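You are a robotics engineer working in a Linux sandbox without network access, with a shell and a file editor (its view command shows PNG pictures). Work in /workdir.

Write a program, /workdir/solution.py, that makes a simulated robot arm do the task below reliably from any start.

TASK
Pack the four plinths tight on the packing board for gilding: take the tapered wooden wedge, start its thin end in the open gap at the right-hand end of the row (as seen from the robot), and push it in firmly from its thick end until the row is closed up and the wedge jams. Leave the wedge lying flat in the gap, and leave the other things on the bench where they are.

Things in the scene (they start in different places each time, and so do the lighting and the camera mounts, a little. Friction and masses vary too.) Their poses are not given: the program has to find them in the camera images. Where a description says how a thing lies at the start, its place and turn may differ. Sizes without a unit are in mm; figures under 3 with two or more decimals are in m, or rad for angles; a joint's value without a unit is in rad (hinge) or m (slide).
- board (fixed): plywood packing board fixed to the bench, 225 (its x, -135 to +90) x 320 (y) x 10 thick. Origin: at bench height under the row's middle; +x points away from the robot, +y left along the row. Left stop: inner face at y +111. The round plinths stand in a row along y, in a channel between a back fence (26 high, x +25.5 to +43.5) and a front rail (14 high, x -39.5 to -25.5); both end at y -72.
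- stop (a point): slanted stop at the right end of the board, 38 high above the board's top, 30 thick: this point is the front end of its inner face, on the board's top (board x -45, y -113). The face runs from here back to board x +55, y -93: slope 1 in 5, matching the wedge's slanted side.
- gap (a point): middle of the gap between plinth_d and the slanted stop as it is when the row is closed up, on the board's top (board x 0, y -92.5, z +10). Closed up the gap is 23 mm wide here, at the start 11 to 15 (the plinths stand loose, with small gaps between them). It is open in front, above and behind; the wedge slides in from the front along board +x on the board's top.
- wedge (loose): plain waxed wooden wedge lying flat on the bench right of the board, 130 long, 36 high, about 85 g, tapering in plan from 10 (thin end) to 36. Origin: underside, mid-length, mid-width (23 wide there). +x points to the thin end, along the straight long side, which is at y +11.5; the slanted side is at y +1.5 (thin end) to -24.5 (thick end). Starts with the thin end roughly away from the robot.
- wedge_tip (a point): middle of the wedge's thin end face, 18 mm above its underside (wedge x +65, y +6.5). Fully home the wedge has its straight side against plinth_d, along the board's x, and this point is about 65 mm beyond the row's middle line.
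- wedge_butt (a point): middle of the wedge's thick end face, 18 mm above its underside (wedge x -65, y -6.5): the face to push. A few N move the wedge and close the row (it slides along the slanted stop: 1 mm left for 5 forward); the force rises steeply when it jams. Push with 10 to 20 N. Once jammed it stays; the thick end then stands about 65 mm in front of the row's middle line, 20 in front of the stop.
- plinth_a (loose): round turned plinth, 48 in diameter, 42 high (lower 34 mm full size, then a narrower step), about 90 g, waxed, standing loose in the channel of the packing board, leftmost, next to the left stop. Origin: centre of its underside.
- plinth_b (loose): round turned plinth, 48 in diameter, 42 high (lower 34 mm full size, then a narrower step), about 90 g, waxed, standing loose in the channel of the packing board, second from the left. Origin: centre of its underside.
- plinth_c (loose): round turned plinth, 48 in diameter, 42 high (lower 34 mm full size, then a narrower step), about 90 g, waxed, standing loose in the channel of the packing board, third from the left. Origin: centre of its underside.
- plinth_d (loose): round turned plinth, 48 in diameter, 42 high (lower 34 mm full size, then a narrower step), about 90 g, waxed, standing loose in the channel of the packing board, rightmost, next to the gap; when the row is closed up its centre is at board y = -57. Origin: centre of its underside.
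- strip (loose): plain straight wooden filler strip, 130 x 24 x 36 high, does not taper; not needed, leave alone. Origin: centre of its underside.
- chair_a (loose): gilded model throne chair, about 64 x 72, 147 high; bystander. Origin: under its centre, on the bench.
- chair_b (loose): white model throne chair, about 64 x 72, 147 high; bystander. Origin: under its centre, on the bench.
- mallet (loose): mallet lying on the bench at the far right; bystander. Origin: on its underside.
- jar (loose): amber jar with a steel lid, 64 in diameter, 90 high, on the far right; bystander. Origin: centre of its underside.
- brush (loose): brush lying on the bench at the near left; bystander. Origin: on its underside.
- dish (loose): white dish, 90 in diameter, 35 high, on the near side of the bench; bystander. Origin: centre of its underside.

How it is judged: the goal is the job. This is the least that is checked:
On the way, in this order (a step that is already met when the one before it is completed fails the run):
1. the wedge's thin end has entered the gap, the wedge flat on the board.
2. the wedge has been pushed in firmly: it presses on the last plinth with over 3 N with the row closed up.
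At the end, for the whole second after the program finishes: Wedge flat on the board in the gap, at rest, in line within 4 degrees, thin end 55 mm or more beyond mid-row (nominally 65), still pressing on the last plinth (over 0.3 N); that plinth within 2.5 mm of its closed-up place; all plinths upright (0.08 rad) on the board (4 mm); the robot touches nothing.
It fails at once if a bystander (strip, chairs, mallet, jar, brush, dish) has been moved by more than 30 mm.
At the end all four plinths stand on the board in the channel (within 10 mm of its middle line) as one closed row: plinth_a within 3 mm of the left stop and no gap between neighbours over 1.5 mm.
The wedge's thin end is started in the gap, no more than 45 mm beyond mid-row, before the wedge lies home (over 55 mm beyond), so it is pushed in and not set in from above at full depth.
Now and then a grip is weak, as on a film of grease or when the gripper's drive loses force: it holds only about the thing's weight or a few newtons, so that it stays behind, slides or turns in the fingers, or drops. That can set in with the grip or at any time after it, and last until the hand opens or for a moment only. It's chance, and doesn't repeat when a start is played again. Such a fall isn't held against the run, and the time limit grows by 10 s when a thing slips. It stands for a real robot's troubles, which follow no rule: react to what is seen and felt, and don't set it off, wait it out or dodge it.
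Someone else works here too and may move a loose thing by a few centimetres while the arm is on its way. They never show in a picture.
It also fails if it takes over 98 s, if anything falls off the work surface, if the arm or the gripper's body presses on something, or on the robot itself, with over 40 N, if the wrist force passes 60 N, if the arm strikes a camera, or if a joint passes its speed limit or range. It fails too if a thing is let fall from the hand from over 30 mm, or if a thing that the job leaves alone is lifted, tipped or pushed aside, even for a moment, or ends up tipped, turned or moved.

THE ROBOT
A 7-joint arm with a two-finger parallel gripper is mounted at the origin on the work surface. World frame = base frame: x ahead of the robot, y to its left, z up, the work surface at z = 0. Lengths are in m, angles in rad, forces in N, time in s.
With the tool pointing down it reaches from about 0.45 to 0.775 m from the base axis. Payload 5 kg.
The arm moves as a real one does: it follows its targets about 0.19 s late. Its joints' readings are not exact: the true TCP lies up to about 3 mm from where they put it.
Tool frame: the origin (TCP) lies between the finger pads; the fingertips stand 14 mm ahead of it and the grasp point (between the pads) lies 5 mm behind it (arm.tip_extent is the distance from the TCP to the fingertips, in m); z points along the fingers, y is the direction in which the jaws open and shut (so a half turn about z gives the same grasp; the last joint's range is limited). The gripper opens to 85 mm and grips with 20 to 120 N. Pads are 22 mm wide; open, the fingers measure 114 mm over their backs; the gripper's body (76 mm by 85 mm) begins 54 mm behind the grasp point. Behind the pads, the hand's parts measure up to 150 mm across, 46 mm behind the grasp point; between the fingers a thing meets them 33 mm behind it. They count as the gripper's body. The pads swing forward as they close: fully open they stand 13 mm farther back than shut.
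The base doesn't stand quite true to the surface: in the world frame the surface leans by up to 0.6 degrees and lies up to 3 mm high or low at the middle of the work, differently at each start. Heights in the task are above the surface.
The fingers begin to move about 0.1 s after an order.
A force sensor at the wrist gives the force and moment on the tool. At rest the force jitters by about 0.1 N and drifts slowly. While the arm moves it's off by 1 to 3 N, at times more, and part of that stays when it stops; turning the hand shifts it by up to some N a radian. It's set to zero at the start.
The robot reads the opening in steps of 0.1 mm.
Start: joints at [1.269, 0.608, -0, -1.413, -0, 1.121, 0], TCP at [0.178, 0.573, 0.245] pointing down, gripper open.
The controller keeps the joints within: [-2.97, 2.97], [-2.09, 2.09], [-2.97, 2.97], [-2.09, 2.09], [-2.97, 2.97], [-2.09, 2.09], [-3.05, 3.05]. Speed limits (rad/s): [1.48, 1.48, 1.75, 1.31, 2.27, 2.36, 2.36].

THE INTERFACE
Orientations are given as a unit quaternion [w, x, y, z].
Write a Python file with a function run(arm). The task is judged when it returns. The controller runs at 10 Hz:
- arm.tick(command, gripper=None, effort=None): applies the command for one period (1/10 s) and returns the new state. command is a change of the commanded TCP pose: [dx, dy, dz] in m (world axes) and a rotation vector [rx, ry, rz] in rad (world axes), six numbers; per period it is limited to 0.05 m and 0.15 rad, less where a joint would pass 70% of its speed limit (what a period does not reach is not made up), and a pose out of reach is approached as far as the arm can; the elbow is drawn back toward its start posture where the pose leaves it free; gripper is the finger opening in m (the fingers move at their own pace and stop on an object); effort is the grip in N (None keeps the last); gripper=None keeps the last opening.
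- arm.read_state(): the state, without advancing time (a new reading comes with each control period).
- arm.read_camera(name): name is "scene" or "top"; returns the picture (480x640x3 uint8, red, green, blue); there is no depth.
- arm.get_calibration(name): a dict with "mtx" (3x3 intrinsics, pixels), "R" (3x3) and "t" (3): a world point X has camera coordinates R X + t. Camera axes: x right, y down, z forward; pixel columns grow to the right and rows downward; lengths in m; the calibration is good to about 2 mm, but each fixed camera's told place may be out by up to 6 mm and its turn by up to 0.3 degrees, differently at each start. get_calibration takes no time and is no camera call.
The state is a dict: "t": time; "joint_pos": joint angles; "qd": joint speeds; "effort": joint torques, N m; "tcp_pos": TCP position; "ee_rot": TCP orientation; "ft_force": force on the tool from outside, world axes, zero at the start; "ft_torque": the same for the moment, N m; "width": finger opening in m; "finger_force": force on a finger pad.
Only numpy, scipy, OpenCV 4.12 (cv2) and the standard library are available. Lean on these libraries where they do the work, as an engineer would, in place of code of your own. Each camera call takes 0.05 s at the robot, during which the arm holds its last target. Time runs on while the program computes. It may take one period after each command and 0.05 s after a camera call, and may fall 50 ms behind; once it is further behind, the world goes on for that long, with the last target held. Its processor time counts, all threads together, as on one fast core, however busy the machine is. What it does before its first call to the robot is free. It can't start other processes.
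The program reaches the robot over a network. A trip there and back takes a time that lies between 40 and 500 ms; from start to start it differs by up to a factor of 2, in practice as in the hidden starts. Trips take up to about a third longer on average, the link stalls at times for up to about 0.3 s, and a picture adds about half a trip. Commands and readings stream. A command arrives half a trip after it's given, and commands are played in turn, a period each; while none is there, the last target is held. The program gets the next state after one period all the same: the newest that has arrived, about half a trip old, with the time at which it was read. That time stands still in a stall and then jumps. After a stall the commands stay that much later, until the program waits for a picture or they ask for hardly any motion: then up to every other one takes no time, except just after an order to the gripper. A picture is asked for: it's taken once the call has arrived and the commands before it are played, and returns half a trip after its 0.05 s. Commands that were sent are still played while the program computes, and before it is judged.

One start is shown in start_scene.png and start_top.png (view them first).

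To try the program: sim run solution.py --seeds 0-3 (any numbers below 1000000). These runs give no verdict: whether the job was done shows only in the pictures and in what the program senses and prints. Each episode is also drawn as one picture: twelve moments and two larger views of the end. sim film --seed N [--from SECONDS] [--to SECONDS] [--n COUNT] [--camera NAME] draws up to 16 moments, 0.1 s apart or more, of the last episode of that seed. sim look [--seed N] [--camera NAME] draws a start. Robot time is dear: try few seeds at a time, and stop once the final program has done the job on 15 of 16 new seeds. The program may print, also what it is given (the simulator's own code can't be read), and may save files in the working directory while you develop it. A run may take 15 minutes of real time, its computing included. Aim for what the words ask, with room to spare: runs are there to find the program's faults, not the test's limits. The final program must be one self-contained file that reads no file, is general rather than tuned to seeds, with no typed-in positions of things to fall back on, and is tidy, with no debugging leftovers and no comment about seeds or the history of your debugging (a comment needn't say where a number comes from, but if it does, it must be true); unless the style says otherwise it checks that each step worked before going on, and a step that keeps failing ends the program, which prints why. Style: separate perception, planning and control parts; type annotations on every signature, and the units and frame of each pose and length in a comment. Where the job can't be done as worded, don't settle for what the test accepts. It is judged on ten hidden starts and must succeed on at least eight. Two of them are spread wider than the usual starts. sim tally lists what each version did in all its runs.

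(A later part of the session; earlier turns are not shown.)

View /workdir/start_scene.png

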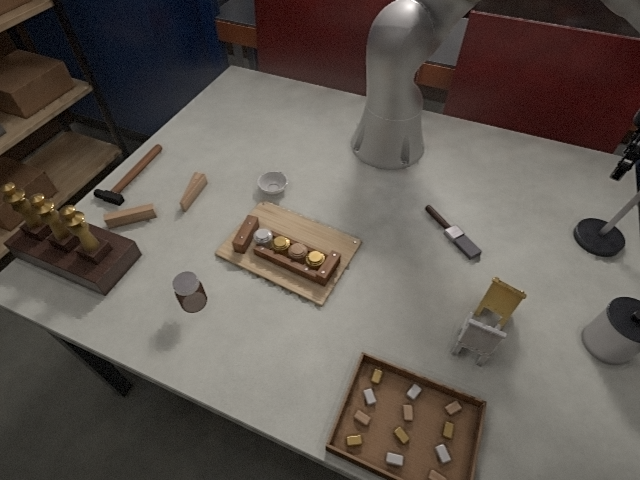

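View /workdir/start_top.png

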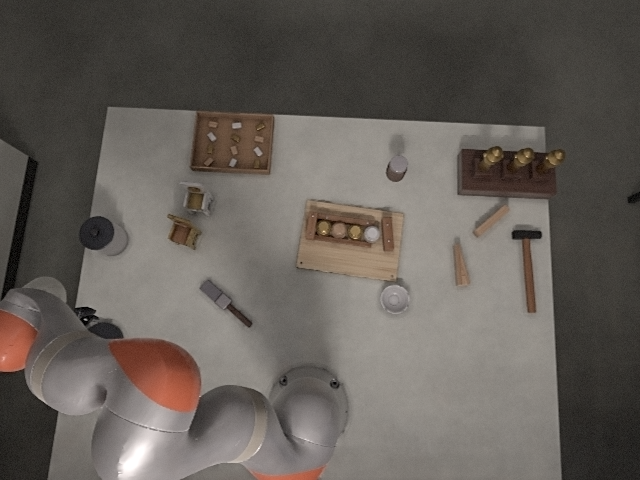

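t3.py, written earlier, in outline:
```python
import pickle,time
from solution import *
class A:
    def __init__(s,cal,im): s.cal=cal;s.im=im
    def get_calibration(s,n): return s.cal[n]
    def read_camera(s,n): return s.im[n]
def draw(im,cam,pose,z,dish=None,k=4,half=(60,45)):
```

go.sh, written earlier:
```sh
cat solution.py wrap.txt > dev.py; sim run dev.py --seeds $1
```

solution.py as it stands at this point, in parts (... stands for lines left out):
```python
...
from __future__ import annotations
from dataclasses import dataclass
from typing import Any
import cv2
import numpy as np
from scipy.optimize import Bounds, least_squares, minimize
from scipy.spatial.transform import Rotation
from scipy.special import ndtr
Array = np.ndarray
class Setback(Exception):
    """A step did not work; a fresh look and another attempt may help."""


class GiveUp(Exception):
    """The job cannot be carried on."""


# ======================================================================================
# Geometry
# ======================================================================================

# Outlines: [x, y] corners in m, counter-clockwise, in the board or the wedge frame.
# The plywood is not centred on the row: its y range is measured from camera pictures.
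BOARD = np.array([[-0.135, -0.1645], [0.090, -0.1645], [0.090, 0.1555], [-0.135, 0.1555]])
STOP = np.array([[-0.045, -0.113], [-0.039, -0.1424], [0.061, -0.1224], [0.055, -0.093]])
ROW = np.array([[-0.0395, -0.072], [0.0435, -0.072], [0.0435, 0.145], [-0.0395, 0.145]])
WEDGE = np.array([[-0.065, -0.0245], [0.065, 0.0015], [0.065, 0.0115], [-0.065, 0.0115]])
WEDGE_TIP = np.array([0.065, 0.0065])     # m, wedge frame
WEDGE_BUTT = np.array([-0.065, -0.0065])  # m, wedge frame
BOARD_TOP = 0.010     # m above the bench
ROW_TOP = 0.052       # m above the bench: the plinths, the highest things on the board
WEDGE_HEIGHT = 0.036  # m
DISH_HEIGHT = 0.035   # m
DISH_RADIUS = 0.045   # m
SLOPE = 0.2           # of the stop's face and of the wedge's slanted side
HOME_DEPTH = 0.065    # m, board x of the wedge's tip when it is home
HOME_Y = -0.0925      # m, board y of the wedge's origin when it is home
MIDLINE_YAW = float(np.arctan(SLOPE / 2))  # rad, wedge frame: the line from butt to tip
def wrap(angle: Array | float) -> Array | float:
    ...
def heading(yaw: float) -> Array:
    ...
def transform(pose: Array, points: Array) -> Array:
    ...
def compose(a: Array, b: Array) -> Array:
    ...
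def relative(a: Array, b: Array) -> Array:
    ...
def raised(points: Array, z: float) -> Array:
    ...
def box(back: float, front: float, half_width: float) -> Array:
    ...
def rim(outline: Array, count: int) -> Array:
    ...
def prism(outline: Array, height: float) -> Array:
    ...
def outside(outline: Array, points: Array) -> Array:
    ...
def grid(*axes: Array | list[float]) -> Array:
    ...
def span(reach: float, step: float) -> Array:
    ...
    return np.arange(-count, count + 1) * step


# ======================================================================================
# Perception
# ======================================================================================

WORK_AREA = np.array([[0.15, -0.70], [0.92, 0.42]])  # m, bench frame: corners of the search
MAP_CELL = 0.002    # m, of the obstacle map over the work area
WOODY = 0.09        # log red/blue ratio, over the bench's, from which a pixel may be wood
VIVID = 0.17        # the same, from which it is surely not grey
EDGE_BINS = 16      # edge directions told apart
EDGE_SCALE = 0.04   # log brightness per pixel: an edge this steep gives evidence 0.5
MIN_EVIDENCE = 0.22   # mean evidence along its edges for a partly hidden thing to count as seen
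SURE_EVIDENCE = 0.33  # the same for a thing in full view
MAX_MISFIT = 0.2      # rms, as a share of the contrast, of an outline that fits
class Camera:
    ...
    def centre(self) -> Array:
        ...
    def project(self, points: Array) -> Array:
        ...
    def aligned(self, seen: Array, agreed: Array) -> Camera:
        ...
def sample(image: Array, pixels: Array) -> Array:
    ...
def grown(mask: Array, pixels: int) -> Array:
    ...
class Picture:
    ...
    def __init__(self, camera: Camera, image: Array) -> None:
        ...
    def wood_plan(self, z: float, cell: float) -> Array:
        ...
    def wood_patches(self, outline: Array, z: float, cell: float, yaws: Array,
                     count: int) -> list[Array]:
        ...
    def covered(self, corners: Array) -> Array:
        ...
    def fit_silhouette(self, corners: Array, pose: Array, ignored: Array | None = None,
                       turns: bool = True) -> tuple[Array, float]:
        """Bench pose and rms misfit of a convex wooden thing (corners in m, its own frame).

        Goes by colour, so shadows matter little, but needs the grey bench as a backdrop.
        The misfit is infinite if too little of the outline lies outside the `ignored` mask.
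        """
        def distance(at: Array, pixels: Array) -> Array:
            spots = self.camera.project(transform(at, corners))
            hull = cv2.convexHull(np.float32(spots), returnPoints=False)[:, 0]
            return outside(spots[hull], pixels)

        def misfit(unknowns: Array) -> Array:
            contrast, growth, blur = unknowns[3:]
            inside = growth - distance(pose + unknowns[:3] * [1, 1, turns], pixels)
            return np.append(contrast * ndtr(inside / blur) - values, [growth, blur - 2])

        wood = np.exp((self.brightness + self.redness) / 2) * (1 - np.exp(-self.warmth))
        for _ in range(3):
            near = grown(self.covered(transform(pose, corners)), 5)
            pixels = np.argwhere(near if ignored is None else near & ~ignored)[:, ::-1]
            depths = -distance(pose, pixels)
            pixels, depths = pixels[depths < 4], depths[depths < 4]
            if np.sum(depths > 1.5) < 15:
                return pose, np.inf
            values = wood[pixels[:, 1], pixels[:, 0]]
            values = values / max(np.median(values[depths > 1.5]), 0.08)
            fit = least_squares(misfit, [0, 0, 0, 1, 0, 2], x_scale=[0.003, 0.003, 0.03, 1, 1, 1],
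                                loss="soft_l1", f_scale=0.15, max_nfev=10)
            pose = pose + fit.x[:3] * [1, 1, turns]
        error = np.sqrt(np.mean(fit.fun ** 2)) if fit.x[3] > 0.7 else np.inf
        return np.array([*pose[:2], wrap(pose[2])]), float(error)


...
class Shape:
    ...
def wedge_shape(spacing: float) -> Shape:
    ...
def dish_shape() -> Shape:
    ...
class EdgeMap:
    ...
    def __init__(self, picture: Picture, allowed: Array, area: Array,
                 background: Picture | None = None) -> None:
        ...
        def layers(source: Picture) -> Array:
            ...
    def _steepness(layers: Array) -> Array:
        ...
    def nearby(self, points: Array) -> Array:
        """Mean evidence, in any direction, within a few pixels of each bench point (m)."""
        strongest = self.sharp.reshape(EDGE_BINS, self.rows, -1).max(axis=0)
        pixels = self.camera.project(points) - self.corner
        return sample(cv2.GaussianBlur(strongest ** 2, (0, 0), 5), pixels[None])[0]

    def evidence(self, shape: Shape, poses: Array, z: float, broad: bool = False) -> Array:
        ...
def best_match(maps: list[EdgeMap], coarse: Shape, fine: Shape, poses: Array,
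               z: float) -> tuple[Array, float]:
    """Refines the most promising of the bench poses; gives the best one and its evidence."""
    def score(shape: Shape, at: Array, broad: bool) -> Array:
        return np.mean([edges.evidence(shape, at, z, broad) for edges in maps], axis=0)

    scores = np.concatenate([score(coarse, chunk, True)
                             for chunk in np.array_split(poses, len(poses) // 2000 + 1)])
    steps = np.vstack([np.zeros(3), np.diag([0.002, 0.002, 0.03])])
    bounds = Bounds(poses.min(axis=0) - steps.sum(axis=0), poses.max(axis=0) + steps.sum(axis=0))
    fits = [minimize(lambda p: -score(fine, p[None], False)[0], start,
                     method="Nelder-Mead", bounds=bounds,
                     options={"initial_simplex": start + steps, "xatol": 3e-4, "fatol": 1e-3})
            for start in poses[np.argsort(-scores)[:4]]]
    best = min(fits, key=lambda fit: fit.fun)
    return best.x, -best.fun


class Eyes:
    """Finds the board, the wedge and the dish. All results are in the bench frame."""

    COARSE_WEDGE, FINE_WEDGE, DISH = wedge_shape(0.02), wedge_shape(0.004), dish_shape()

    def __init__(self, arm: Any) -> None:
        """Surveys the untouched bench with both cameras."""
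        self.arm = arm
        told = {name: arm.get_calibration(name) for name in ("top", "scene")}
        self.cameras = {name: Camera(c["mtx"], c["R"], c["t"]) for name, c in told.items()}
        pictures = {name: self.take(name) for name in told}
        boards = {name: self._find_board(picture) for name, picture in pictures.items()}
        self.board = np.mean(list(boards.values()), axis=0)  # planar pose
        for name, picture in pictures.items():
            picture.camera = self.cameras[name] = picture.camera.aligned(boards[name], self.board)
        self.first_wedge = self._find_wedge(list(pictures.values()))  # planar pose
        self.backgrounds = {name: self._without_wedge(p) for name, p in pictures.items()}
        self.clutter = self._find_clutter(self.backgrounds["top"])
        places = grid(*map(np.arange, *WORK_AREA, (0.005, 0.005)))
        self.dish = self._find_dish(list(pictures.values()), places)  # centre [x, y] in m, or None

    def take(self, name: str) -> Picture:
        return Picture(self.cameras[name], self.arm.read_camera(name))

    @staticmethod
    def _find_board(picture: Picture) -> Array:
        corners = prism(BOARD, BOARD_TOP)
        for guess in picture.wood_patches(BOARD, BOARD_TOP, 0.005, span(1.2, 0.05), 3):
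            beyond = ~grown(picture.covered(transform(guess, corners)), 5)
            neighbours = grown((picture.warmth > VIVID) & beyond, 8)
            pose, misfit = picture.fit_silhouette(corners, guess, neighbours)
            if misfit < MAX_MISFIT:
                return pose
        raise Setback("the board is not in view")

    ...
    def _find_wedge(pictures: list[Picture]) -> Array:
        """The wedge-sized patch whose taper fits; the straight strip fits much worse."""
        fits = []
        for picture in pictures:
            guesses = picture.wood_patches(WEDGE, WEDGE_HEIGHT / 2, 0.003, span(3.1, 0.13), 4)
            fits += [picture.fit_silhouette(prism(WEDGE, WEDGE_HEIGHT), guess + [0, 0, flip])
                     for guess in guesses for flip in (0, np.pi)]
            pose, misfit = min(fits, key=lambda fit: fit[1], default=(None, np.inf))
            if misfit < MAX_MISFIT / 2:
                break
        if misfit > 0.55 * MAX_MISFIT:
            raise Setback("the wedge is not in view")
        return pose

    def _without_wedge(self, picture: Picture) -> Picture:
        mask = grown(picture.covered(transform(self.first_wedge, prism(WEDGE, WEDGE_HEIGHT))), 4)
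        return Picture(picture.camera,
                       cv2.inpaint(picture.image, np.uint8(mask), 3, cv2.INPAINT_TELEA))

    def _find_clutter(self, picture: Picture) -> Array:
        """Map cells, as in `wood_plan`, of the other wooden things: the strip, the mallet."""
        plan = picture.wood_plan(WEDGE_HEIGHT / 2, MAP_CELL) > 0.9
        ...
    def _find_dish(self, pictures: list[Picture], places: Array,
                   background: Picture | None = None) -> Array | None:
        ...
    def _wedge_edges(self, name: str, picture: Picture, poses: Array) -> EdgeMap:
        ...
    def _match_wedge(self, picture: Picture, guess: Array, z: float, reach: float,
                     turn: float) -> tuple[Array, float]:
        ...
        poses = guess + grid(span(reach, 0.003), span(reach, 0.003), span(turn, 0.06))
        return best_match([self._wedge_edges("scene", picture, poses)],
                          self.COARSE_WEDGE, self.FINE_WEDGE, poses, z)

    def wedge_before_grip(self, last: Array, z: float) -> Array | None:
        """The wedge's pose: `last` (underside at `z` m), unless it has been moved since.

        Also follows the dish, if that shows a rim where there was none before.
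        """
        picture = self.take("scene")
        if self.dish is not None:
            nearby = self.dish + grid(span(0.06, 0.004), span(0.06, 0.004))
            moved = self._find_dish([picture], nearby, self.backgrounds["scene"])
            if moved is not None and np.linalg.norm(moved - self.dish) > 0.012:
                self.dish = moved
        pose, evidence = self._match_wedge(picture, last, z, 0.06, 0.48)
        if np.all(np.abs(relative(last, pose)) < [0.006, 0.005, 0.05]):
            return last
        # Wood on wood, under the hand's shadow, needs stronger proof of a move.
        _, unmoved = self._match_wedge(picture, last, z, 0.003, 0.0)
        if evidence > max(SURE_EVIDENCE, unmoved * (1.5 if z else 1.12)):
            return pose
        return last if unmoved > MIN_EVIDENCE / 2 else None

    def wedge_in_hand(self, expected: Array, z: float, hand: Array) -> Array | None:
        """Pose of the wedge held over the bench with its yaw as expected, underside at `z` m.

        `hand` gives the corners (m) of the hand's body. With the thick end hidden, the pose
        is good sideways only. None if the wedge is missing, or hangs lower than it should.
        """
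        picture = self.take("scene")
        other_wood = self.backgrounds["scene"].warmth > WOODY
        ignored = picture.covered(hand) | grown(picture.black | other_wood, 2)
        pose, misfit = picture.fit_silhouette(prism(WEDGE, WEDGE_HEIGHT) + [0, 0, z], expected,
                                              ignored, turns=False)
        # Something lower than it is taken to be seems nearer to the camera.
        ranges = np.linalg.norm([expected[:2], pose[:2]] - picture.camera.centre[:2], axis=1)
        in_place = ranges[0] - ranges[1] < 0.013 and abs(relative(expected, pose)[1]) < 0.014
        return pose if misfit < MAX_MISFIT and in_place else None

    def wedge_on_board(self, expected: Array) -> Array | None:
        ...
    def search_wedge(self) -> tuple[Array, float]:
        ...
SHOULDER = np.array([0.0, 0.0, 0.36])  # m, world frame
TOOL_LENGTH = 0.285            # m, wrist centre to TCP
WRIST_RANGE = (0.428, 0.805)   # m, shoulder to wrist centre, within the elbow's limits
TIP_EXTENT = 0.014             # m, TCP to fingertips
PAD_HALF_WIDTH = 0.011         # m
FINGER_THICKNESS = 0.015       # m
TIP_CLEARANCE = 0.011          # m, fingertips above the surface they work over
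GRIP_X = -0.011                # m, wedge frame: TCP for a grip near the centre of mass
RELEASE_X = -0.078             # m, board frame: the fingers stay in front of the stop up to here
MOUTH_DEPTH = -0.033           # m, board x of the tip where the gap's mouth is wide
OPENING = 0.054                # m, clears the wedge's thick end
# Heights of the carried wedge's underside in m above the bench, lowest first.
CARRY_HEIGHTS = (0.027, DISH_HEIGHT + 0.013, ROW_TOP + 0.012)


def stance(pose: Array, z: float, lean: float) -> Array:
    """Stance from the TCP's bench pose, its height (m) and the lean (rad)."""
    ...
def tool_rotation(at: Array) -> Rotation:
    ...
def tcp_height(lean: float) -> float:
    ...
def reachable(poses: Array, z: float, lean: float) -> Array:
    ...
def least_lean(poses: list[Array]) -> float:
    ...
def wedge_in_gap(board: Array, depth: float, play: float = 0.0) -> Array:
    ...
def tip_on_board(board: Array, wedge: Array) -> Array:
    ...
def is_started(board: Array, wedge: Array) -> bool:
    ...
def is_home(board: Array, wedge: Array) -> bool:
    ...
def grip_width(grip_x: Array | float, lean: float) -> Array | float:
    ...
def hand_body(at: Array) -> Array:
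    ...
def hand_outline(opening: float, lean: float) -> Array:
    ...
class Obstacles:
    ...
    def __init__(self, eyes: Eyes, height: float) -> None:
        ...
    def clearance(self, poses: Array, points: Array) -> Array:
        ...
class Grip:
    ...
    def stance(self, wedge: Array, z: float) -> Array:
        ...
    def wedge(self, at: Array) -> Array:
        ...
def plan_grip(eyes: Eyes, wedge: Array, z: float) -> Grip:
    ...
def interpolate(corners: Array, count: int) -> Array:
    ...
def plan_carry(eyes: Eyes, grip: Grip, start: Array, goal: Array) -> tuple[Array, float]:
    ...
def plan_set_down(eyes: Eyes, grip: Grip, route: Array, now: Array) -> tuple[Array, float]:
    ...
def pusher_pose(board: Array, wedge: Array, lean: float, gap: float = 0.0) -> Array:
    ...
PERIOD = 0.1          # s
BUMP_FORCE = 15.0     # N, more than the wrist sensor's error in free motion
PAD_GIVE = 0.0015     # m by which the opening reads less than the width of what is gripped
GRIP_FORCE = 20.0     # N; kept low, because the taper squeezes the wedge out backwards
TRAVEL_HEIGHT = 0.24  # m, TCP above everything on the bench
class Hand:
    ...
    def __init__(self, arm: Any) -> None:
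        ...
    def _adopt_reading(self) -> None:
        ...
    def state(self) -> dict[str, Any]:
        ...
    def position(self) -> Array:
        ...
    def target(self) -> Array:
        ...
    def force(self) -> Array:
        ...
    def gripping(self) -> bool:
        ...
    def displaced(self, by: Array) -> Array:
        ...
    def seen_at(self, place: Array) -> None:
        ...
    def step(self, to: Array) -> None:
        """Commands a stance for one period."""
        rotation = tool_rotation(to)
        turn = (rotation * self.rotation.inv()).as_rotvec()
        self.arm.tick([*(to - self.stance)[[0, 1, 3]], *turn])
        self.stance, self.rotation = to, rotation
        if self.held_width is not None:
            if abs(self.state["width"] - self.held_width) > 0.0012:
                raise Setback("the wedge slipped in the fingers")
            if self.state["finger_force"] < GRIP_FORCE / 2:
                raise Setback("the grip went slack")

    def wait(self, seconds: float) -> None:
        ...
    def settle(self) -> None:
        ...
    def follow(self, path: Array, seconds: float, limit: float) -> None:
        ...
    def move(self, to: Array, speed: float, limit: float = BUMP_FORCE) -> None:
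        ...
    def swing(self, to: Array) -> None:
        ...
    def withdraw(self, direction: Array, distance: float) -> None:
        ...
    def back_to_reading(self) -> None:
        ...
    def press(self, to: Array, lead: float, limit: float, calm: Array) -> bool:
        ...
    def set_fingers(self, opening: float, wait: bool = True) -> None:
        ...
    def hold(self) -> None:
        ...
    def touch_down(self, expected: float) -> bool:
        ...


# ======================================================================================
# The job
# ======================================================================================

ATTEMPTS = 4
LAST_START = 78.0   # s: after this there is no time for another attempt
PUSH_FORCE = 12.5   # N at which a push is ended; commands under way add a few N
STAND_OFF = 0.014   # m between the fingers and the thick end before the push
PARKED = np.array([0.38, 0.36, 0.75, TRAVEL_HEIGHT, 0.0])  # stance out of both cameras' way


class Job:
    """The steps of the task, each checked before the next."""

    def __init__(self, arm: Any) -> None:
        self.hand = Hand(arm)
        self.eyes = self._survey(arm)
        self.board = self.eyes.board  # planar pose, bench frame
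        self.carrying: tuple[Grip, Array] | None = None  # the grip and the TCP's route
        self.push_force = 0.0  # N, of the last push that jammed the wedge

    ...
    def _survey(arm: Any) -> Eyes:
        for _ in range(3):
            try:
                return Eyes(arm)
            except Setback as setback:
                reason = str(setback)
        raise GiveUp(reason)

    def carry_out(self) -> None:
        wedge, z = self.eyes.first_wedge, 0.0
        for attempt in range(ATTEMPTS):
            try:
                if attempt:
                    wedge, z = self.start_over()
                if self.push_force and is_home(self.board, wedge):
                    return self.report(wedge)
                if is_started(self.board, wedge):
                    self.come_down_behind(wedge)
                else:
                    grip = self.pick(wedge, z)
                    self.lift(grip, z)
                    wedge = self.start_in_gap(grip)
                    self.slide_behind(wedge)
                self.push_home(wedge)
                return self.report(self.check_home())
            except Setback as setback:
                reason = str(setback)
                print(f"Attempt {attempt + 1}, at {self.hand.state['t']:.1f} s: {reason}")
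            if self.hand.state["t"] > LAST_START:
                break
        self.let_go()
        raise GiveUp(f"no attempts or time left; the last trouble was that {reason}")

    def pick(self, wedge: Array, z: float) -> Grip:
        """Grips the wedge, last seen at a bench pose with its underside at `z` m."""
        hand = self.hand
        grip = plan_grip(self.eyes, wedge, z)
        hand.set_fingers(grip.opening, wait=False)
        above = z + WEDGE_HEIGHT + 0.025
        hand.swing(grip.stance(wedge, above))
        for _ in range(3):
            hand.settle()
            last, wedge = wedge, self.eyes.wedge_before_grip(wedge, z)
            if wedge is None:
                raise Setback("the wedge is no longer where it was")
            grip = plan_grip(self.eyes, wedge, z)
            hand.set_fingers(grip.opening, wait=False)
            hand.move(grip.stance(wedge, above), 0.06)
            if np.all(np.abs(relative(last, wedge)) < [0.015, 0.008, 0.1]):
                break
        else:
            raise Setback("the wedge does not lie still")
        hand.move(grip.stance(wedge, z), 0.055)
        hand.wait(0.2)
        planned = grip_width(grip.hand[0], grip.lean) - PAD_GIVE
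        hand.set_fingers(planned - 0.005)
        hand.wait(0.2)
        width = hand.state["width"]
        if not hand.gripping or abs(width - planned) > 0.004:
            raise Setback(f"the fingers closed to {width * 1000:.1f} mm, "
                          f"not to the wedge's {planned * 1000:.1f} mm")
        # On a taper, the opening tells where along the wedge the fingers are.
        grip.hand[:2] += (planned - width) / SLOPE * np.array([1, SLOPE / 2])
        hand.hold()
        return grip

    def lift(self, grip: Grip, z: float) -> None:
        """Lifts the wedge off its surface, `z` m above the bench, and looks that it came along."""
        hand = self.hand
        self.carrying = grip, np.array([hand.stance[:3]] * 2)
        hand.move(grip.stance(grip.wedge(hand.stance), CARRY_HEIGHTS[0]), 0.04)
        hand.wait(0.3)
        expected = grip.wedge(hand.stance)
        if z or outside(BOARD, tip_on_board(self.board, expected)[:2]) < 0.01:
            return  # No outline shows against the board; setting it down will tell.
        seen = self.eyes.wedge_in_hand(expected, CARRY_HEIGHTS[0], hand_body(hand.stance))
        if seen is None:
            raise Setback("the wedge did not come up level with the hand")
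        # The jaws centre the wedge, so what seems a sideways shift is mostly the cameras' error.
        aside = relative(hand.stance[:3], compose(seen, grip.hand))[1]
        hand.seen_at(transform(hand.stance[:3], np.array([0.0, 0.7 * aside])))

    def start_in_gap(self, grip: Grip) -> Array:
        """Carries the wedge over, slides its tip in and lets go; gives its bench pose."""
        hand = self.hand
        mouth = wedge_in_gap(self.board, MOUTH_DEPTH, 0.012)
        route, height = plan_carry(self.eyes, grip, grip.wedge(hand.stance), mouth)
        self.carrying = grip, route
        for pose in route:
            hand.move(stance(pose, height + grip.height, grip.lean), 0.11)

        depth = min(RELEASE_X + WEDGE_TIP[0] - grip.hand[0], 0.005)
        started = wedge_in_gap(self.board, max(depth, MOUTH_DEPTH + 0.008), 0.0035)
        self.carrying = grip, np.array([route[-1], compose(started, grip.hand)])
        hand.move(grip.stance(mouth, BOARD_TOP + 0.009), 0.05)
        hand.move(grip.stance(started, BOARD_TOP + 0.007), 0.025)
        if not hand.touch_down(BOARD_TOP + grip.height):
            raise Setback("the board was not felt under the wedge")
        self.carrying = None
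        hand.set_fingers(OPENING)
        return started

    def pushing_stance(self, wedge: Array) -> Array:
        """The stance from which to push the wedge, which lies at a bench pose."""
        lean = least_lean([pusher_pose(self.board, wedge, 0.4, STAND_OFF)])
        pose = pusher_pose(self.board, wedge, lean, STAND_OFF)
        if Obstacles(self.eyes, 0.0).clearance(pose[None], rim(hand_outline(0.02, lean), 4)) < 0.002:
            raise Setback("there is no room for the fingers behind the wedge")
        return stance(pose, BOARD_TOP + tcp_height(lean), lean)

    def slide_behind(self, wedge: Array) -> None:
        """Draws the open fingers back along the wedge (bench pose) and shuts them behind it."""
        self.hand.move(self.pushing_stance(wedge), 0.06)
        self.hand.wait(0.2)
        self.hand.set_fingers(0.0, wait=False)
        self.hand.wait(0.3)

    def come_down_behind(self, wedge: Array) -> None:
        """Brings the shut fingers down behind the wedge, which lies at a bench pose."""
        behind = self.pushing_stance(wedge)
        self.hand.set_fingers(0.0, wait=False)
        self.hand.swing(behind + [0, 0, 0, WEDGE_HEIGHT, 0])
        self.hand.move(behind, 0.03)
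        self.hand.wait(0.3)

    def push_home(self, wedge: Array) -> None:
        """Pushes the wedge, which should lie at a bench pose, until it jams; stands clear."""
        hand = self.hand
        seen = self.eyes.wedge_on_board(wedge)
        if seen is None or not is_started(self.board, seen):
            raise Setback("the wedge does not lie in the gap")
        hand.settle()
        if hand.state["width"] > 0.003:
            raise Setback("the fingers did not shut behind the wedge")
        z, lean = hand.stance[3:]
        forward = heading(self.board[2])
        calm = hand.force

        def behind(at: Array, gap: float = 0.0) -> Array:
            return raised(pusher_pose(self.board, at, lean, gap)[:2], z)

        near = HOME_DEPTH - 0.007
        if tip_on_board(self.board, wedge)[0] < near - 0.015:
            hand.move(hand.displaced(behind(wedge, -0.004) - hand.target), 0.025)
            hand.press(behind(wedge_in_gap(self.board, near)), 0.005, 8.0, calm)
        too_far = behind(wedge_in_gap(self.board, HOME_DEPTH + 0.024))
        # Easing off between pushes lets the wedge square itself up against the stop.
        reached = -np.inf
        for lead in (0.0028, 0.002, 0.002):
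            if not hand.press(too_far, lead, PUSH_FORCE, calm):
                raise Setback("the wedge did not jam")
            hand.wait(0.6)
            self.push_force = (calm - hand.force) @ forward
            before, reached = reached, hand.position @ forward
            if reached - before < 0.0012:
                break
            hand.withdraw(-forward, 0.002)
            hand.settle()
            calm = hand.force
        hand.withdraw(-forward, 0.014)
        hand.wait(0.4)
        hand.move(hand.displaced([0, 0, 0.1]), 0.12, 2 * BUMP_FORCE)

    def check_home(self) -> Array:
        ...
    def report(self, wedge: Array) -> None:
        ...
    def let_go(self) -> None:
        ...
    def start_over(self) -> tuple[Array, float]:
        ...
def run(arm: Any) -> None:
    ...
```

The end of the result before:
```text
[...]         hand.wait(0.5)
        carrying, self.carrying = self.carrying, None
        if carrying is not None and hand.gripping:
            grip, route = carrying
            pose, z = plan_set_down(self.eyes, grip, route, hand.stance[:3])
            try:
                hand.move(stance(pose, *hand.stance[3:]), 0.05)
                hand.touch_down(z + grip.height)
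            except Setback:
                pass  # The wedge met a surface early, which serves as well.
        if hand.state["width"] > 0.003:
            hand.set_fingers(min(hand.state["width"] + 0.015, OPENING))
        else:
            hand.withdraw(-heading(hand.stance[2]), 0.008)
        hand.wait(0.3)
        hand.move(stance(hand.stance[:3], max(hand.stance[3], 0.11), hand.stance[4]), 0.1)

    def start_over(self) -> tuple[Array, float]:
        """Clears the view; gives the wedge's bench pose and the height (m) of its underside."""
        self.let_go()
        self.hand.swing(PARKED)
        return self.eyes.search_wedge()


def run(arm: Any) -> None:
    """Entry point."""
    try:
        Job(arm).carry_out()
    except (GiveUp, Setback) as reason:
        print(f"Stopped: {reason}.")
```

```bash
cd /workdir; for s in $(seq 130 169); do for c in top scene; do cp $(sim look --seed $s --camera $c | cut -d' ' -f2) looks/${s}_$c.png; done; done
cat > t15.py <<'E'
from t3 import *
from multiprocessing import Pool
cv2.setNumThreads(1)
cal=pickle.load(open('log/e3.pkl','rb'))[0]
def f(s):
    im={n:cv2.imread(f'looks/{s}_{n}.png')[...,::-1].copy() for n in cal}
    try:
        e=Eyes(A(cal,im)); g=plan_grip(e,e.first_wedge,0); m=wedge_in_gap(e.board,MOUTH_DEPTH,.012); r,h=plan_carry(e,g,e.first_wedge,m)
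    except Exception as x: return (-99,s,str(x))
    if e.dish is None: return (-50,s,'no dish')
    p=pusher_pose(e.board,wedge_in_gap(e.board,-.005,.0035),.15,.014); d=lambda pose,o:np.linalg.norm(transform(pose,rim(o,8))-e.dish,axis=1).min()*1e3-45
    return (round(d(p,hand_outline(.054,.15))),s,'shut',round(d(p,hand_outline(0,.15))),'mouth',round(d(m,WEDGE)),relative(e.board,raised(e.dish,0))[:2]*1e3,'grip',round(g.hand[0],3),round(g.opening,3),round(g.lean,2),h)
with Pool(4) as P: R=P.map(f,range(100,170))
for r in sorted(R,key=lambda r:r[0])[:14]: print(*r)
print([r[1:2]+r[8:] for r in R if len(r)>5 and (r[8]!=-.011 or r[9]<.05 or r[11]>.05 or r[10]>.3)])
E
OMP_NUM_THREADS=1 python3 t15.py
```

```text
-11 156 shut 2 mouth 15 [-211.1 -160.4] grip -0.011 0.054 0.14 0.064
-7 116 shut 4 mouth 17 [-215.2 -158.2] grip -0.011 0.054 0.08 0.048
-4 158 shut 22 mouth 29 [-193.5 -192.1] grip -0.011 0.054 0.12 0.048
5 149 shut 5 mouth 20 [-227.2 -131.5] grip -0.011 0.054 0.08 0.048
16 166 shut 41 mouth 49 [-206.7 -208. ] grip -0.011 0.054 0.08 0.027
25 155 shut 50 mouth 58 [-207.8 -216.8] grip -0.011 0.054 0.08 0.027
28 164 shut 55 mouth 61 [-195.2 -225.1] grip -0.011 0.054 0.08 0.048
32 105 shut 32 mouth 46 [-253.9 -107.6] grip -0.011 0.054 0.08 0.027
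32 137 shut 59 mouth 61 [-163.4 -230.9] grip -0.011 0.054 0.12 0.048
36 148 shut 63 mouth 69 [-135.8 -235.3] grip -0.011 0.054 0.32 0.048
38 161 shut 50 mouth 64 [-256.7 -180. ] grip -0.011 0.054 0.08 0.027
42 152 shut 51 mouth 65 [-262.3 -172.7] grip -0.011 0.054 0.08 0.027
48 128 shut 70 mouth 80 [-236.8 -225.6] grip -0.011 0.054 0.2 0.048
53 117 shut 58 mouth 73 [-275.8 -158.6] grip -0.011 0.054 0.08 0.027
[(122, np.float64(-0.023), np.float64(0.054), 0.08, 0.027), (148, np.float64(-0.011), np.float64(0.054), 0.32, 0.048), (151, np.float64(-0.011), np.float64(0.038), 0.2, 0.048), (156, np.float64(-0.011), np.float64(0.054), 0.14, 0.064)]
```

```bash
cd /workdir; python3 - <<'E'
exec(open('ed.py').read())
between("        # Wood on wood, under","    def wedge_in_hand",'''        # Wood on wood, under the hand's shadow, needs stronger proof of a move.
        on_wood = outside(BOARD, transform(relative(self.board, last), WEDGE)).min() < 0
        _, unmoved = self._match_wedge(picture, last, z, 0.003, 0.0)
        if evidence < unmoved * (1.5 if on_wood else 1.12):
            return last if unmoved > MIN_EVIDENCE / 2 else None
        return pose if evidence > SURE_EVIDENCE else None

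''')
rep('''        Also follows the dish, if''','''        None if it is unclear. Also follows the dish, if''')
rep('''        other_wood = self.backgrounds["scene"].warmth > WOODY
        ignored = picture.covered(hand) | grown(picture.black | other_wood, 2)''','''        other_things = np.abs(self.backgrounds["scene"].warmth) > WOODY
        ignored = picture.covered(hand) | grown(picture.black | other_things, 2)''')
rep('''

# ======================================================================================
# Control''','''

def pushing_stance(board: Array, wedge: Array) -> Array:
    """The stance from which to push the wedge; both poses are in the bench frame."""
    lean = least_lean([pusher_pose(board, wedge, 0.4, STAND_OFF)])
    return stance(pusher_pose(board, wedge, lean, STAND_OFF), BOARD_TOP + tcp_height(lean), lean)


def clear_of_dish(eyes: Eyes, pose: Array, outline: Array) -> bool:
    """Whether an outline (m) at a bench pose leaves the dish a safe margin."""
    if eyes.dish is None:
        return True
    distances = np.linalg.norm(transform(pose, rim(outline, 8)) - eyes.dish, axis=1)
    return bool(distances.min() > DISH_RADIUS + 0.013)


def room_behind(eyes: Eyes, wedge: Array, opening: float) -> bool:
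    """Whether fingers `opening` m apart fit behind the wedge, which lies at a bench pose."""
    behind = pushing_stance(eyes.board, wedge)
    return clear_of_dish(eyes, behind[:3], hand_outline(opening, behind[4]))


def plan_mouth(eyes: Eyes) -> Array:
    """Bench pose of the wedge with its tip in the middle of the gap's mouth, clear of the dish."""
    poses = [wedge_in_gap(eyes.board, MOUTH_DEPTH + deeper, 0.012 - deeper / 3)
             for deeper in (0.0, 0.007, 0.014)]
    return next((pose for pose in poses if clear_of_dish(eyes, pose, WEDGE)), poses[-1])


# ======================================================================================
# Control''')
rep("STAND_OFF = 0.014   # m between the fingers and the thick end before the push\n","")
rep("OPENING = 0.054  ","""BUTT_GRIP_X = -0.043           # m, wedge frame: TCP for a grip near the thick end
STAND_OFF = 0.014              # m between the fingers and the thick end before the push
OPENING = 0.054  """)
rep("LAST_START = 78.0 ","LAST_START = 70.0 ")
rep('''        self.push_force = 0.0 ''','''        self.lift_doubted = False  # whether the look at the lifted wedge has failed before
        self.push_force = 0.0 ''')
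between("    def carry_out(","            except Setback as setback:\n                reason = str(setback)\n                print",'''    def carry_out(self) -> None:
        """Does the job, starting afresh from wherever the wedge lies after each setback."""
        wedge, z = self.eyes.first_wedge, 0.0
        for attempt in range(ATTEMPTS):
            try:
                if attempt:
                    wedge, z = self.start_over()
                if not (self.push_force and is_home(self.board, wedge)):
                    self.push_home(self.prepare_push(wedge, z))
                    wedge = self.check_home()
                self.report(wedge)
                return
''')
rep('''    def pick(self''','''    def prepare_push(self, wedge: Array, z: float) -> Array:
        """Gets the wedge (bench pose, underside at `z` m) started and the fingers behind it.

        Gives the bench pose in which it then lies.
        """
        if is_started(self.board, wedge) and room_behind(self.eyes, wedge, 0.0):
            self.come_down_behind(wedge)
            return wedge
        grip = self.pick(wedge, z)
        self.lift(grip, z)
        wedge = self.start_in_gap(grip)
        if not room_behind(self.eyes, wedge, OPENING):
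            wedge = self.work_in(grip, wedge)
        self.slide_behind(wedge)
        return wedge

    def pick(self''')
rep('''        hand.move(grip.stance(wedge, z), 0.055)
        hand.wait(0.2)
''','''        hand.move(grip.stance(wedge, z), 0.055)
        self.close_fingers(grip)
        return grip

    def close_fingers(self, grip: Grip) -> None:
        """Closes on the wedge, checks the width, and corrects the grip's place by it."""
        hand = self.hand
        hand.wait(0.2)
''')
rep('''        hand.hold()
        return grip
''','''        hand.hold()
''')
rep('''        if seen is None:
            raise Setback("the wedge did not come up level with the hand")
''','''        if seen is None and self.lift_doubted:
            return  # Twice running points to a blocked view; setting it down will tell.
        if seen is None:
            self.lift_doubted = True
            raise Setback("the wedge did not come up level with the hand")
''')
rep("mouth = wedge_in_gap(self.board, MOUTH_DEPTH, 0.012)","mouth = plan_mouth(self.eyes)")
between("    def pushing_stance(self","    def come_down_behind",'''    def work_in(self, first: Grip, wedge: Array) -> Array:
        """Makes room behind the wedge (bench pose): takes it by the thick end and slides it on.

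        Gives its new bench pose.
        """
        hand = self.hand
        grip = Grip(np.array([BUTT_GRIP_X, BUTT_GRIP_X * SLOPE / 2, MIDLINE_YAW]),
                    hand.stance[3] - BOARD_TOP, first.lean, OPENING)
        hand.move(grip.stance(wedge, BOARD_TOP), 0.05)
        self.close_fingers(grip)
        depth = min(RELEASE_X + WEDGE_TIP[0] - grip.hand[0], 0.03)
        deeper = wedge_in_gap(self.board, depth, 0.002)
        hand.move(grip.stance(deeper, BOARD_TOP + 0.001), 0.015)
        hand.wait(0.2)
        hand.set_fingers(OPENING)
        return deeper

    def slide_behind(self, wedge: Array) -> None:
        """Draws the open fingers back along the wedge (bench pose) and shuts them behind it."""
        self.hand.move(pushing_stance(self.board, wedge), 0.06)
        self.hand.wait(0.2)
        self.hand.set_fingers(0.0, wait=False)
        self.hand.wait(0.3)
        seen = self.eyes.wedge_on_board(wedge)
        if seen is None or not is_started(self.board, seen):
            raise Setback("the wedge does not lie in the gap")

''')
rep("behind = self.pushing_stance(wedge)","behind = pushing_stance(self.board, wedge)")
rep('''which should lie at a bench pose, until it jams; stands clear."""
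        hand = self.hand
        seen = self.eyes.wedge_on_board(wedge)
        if seen is None or not is_started(self.board, seen):
            raise Setback("the wedge does not lie in the gap")
''','''which lies at a bench pose, until it jams; then stands clear."""
        hand = self.hand
''')
rep("[0] < near - 0.015:","[0] < near - 0.015 and not self.push_force:")
rep('''        def behind(at: Array, gap: float = 0.0) -> Array:
''','''        def behind(at: Array, gap: float = 0.0) -> Array:
            """TCP position (m, bench frame) `gap` m behind the wedge at a bench pose."""
''')
rep('''        near = HOME_DEPTH - 0.007
''','''        near = HOME_DEPTH - 0.007  # m, board x of the tip up to which the push is brisk
''')
rep('''    def _find_board(picture: Picture) -> Array:
''','''    def _find_board(picture: Picture) -> Array:
        """The board's bench pose as this picture shows it."""
''')
rep('''"""The wedge-sized patch whose taper fits; the straight strip fits much worse."""''','''"""Bench pose of the patch whose taper fits; the straight strip fits much worse."""''')
rep('''    def _without_wedge(self, picture: Picture) -> Picture:
''','''    def _without_wedge(self, picture: Picture) -> Picture:
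        """The picture with the wedge painted out."""
''')
rep('''        def distance(at: Array, pixels: Array) -> Array:
''','''        def distance(at: Array, pixels: Array) -> Array:
            """Pixels outside the silhouette of the thing at a bench pose."""
''')
rep('''        def misfit(unknowns: Array) -> Array:
''','''        def misfit(unknowns: Array) -> Array:
            """Unknowns: change of the bench pose, contrast, growth and blur (pixels)."""
''')
rep("bench frame: corners of the search","bench frame: the area searched")
rep('''"""Mean evidence, in any direction, within''','''"""Mean squared evidence, in any direction, within''')
rep('''"""Commands a stance for one period."""''','''"""Commands a stance for one period; raises if a held wedge is slipping."""''')
save()
w=open('wrap.txt').read().replace("slide_behind come","work_in slide_behind come"); open('wrap.txt','w').write(w)
E
awk 'length>100{print FILENAME": "FNR}' solution.py; sh go.sh 156; sh go.sh 116;
```

```text
solution.py: 453
seed 156: ran (52.98 s, 3.22 s of it while the program computed)
  peaks (forces smoothed over 0.04 s; joint_speed as a share of its limit): {'wrist_N': 18.34, 'joint_speed': 0.43}; upsets: ['wedge was moved 20 mm at 8.7 s']
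  printed:
      3.4 pick
          saw [0.23, 0.52, 0.32] (array([-22.2,   2.1,   0.9]), array([ -34.4, -242. ,   19.9]))
          saw [0.23, 0.54] (array([0., 0., 0.]), array([ -34.4, -242. ,   19.9]))
          grip [-0.0132 -0.0013  0.0997] lean 0.08 w 26.6 exp 28.1 board [ 0.53  -0.117 -0.256]
     15.7 lift
          saw [] (array([ -5.1, -10.7,   0. ]), array([ -33.5, -252.9,   19.9]))
          offset [-1.4  7. ]
     17.5 start_in_gap
     28.1 work_in
     33.2 slide_behind
          saw [0.5] (array([ 1.8, -1.1,  0.9]), array([ 30.8, -91.2,   0.9]))
     35.6 push_home
     50.6 check_home
          saw [0.47] (array([ 5.1,  0.8, -0.2]), array([ 70.2, -85.4,  -0.2]))
    Done: pushed with 16.1 N; the tip is 70.2 mm beyond mid-row and -0.2 degrees off line.
    log 16
seed 156 drawn, picture: /workdir/pics/film_26_156.png
1 run
seed 116: ran (46.93 s, 2.28 s of it while the program computed)
  peaks (forces smoothed over 0.04 s; joint_speed as a share of its limit): {'wrist_N': 19.29, 'joint_speed': 0.44}
  printed:
      2.6 pick
          saw [0.35, 0.58] (array([0., 0., 0.]), array([-137.8, -278.3,   15.9]))
          grip [-0.0143 -0.0014  0.0997] lean 0.08 w 26.8 exp 28.3 board [ 0.52  -0.014  0.269]
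     12.5 lift
          saw [] (array([-8.8,  0.9,  0. ]), array([-143.4, -278.6,   15.9]))
          offset [ 0.7 -1. ]
     14.2 start_in_gap
     23.3 work_in
     28.2 slide_behind
          saw [0.47] (array([-0.5,  1.6, -3.3]), array([ 28.9, -93.3,  -3.3]))
     30.4 push_home
     44.9 check_home
          saw [0.35] (array([ 3. ,  1.2, -0.8]), array([ 68.1, -85.6,  -0.8]))
    Done: pushed with 15.3 N; the tip is 68.1 mm beyond mid-row and -0.8 degrees off line.
    log 17
seed 116 drawn, picture: /workdir/pics/film_27_116.png
1 run
```

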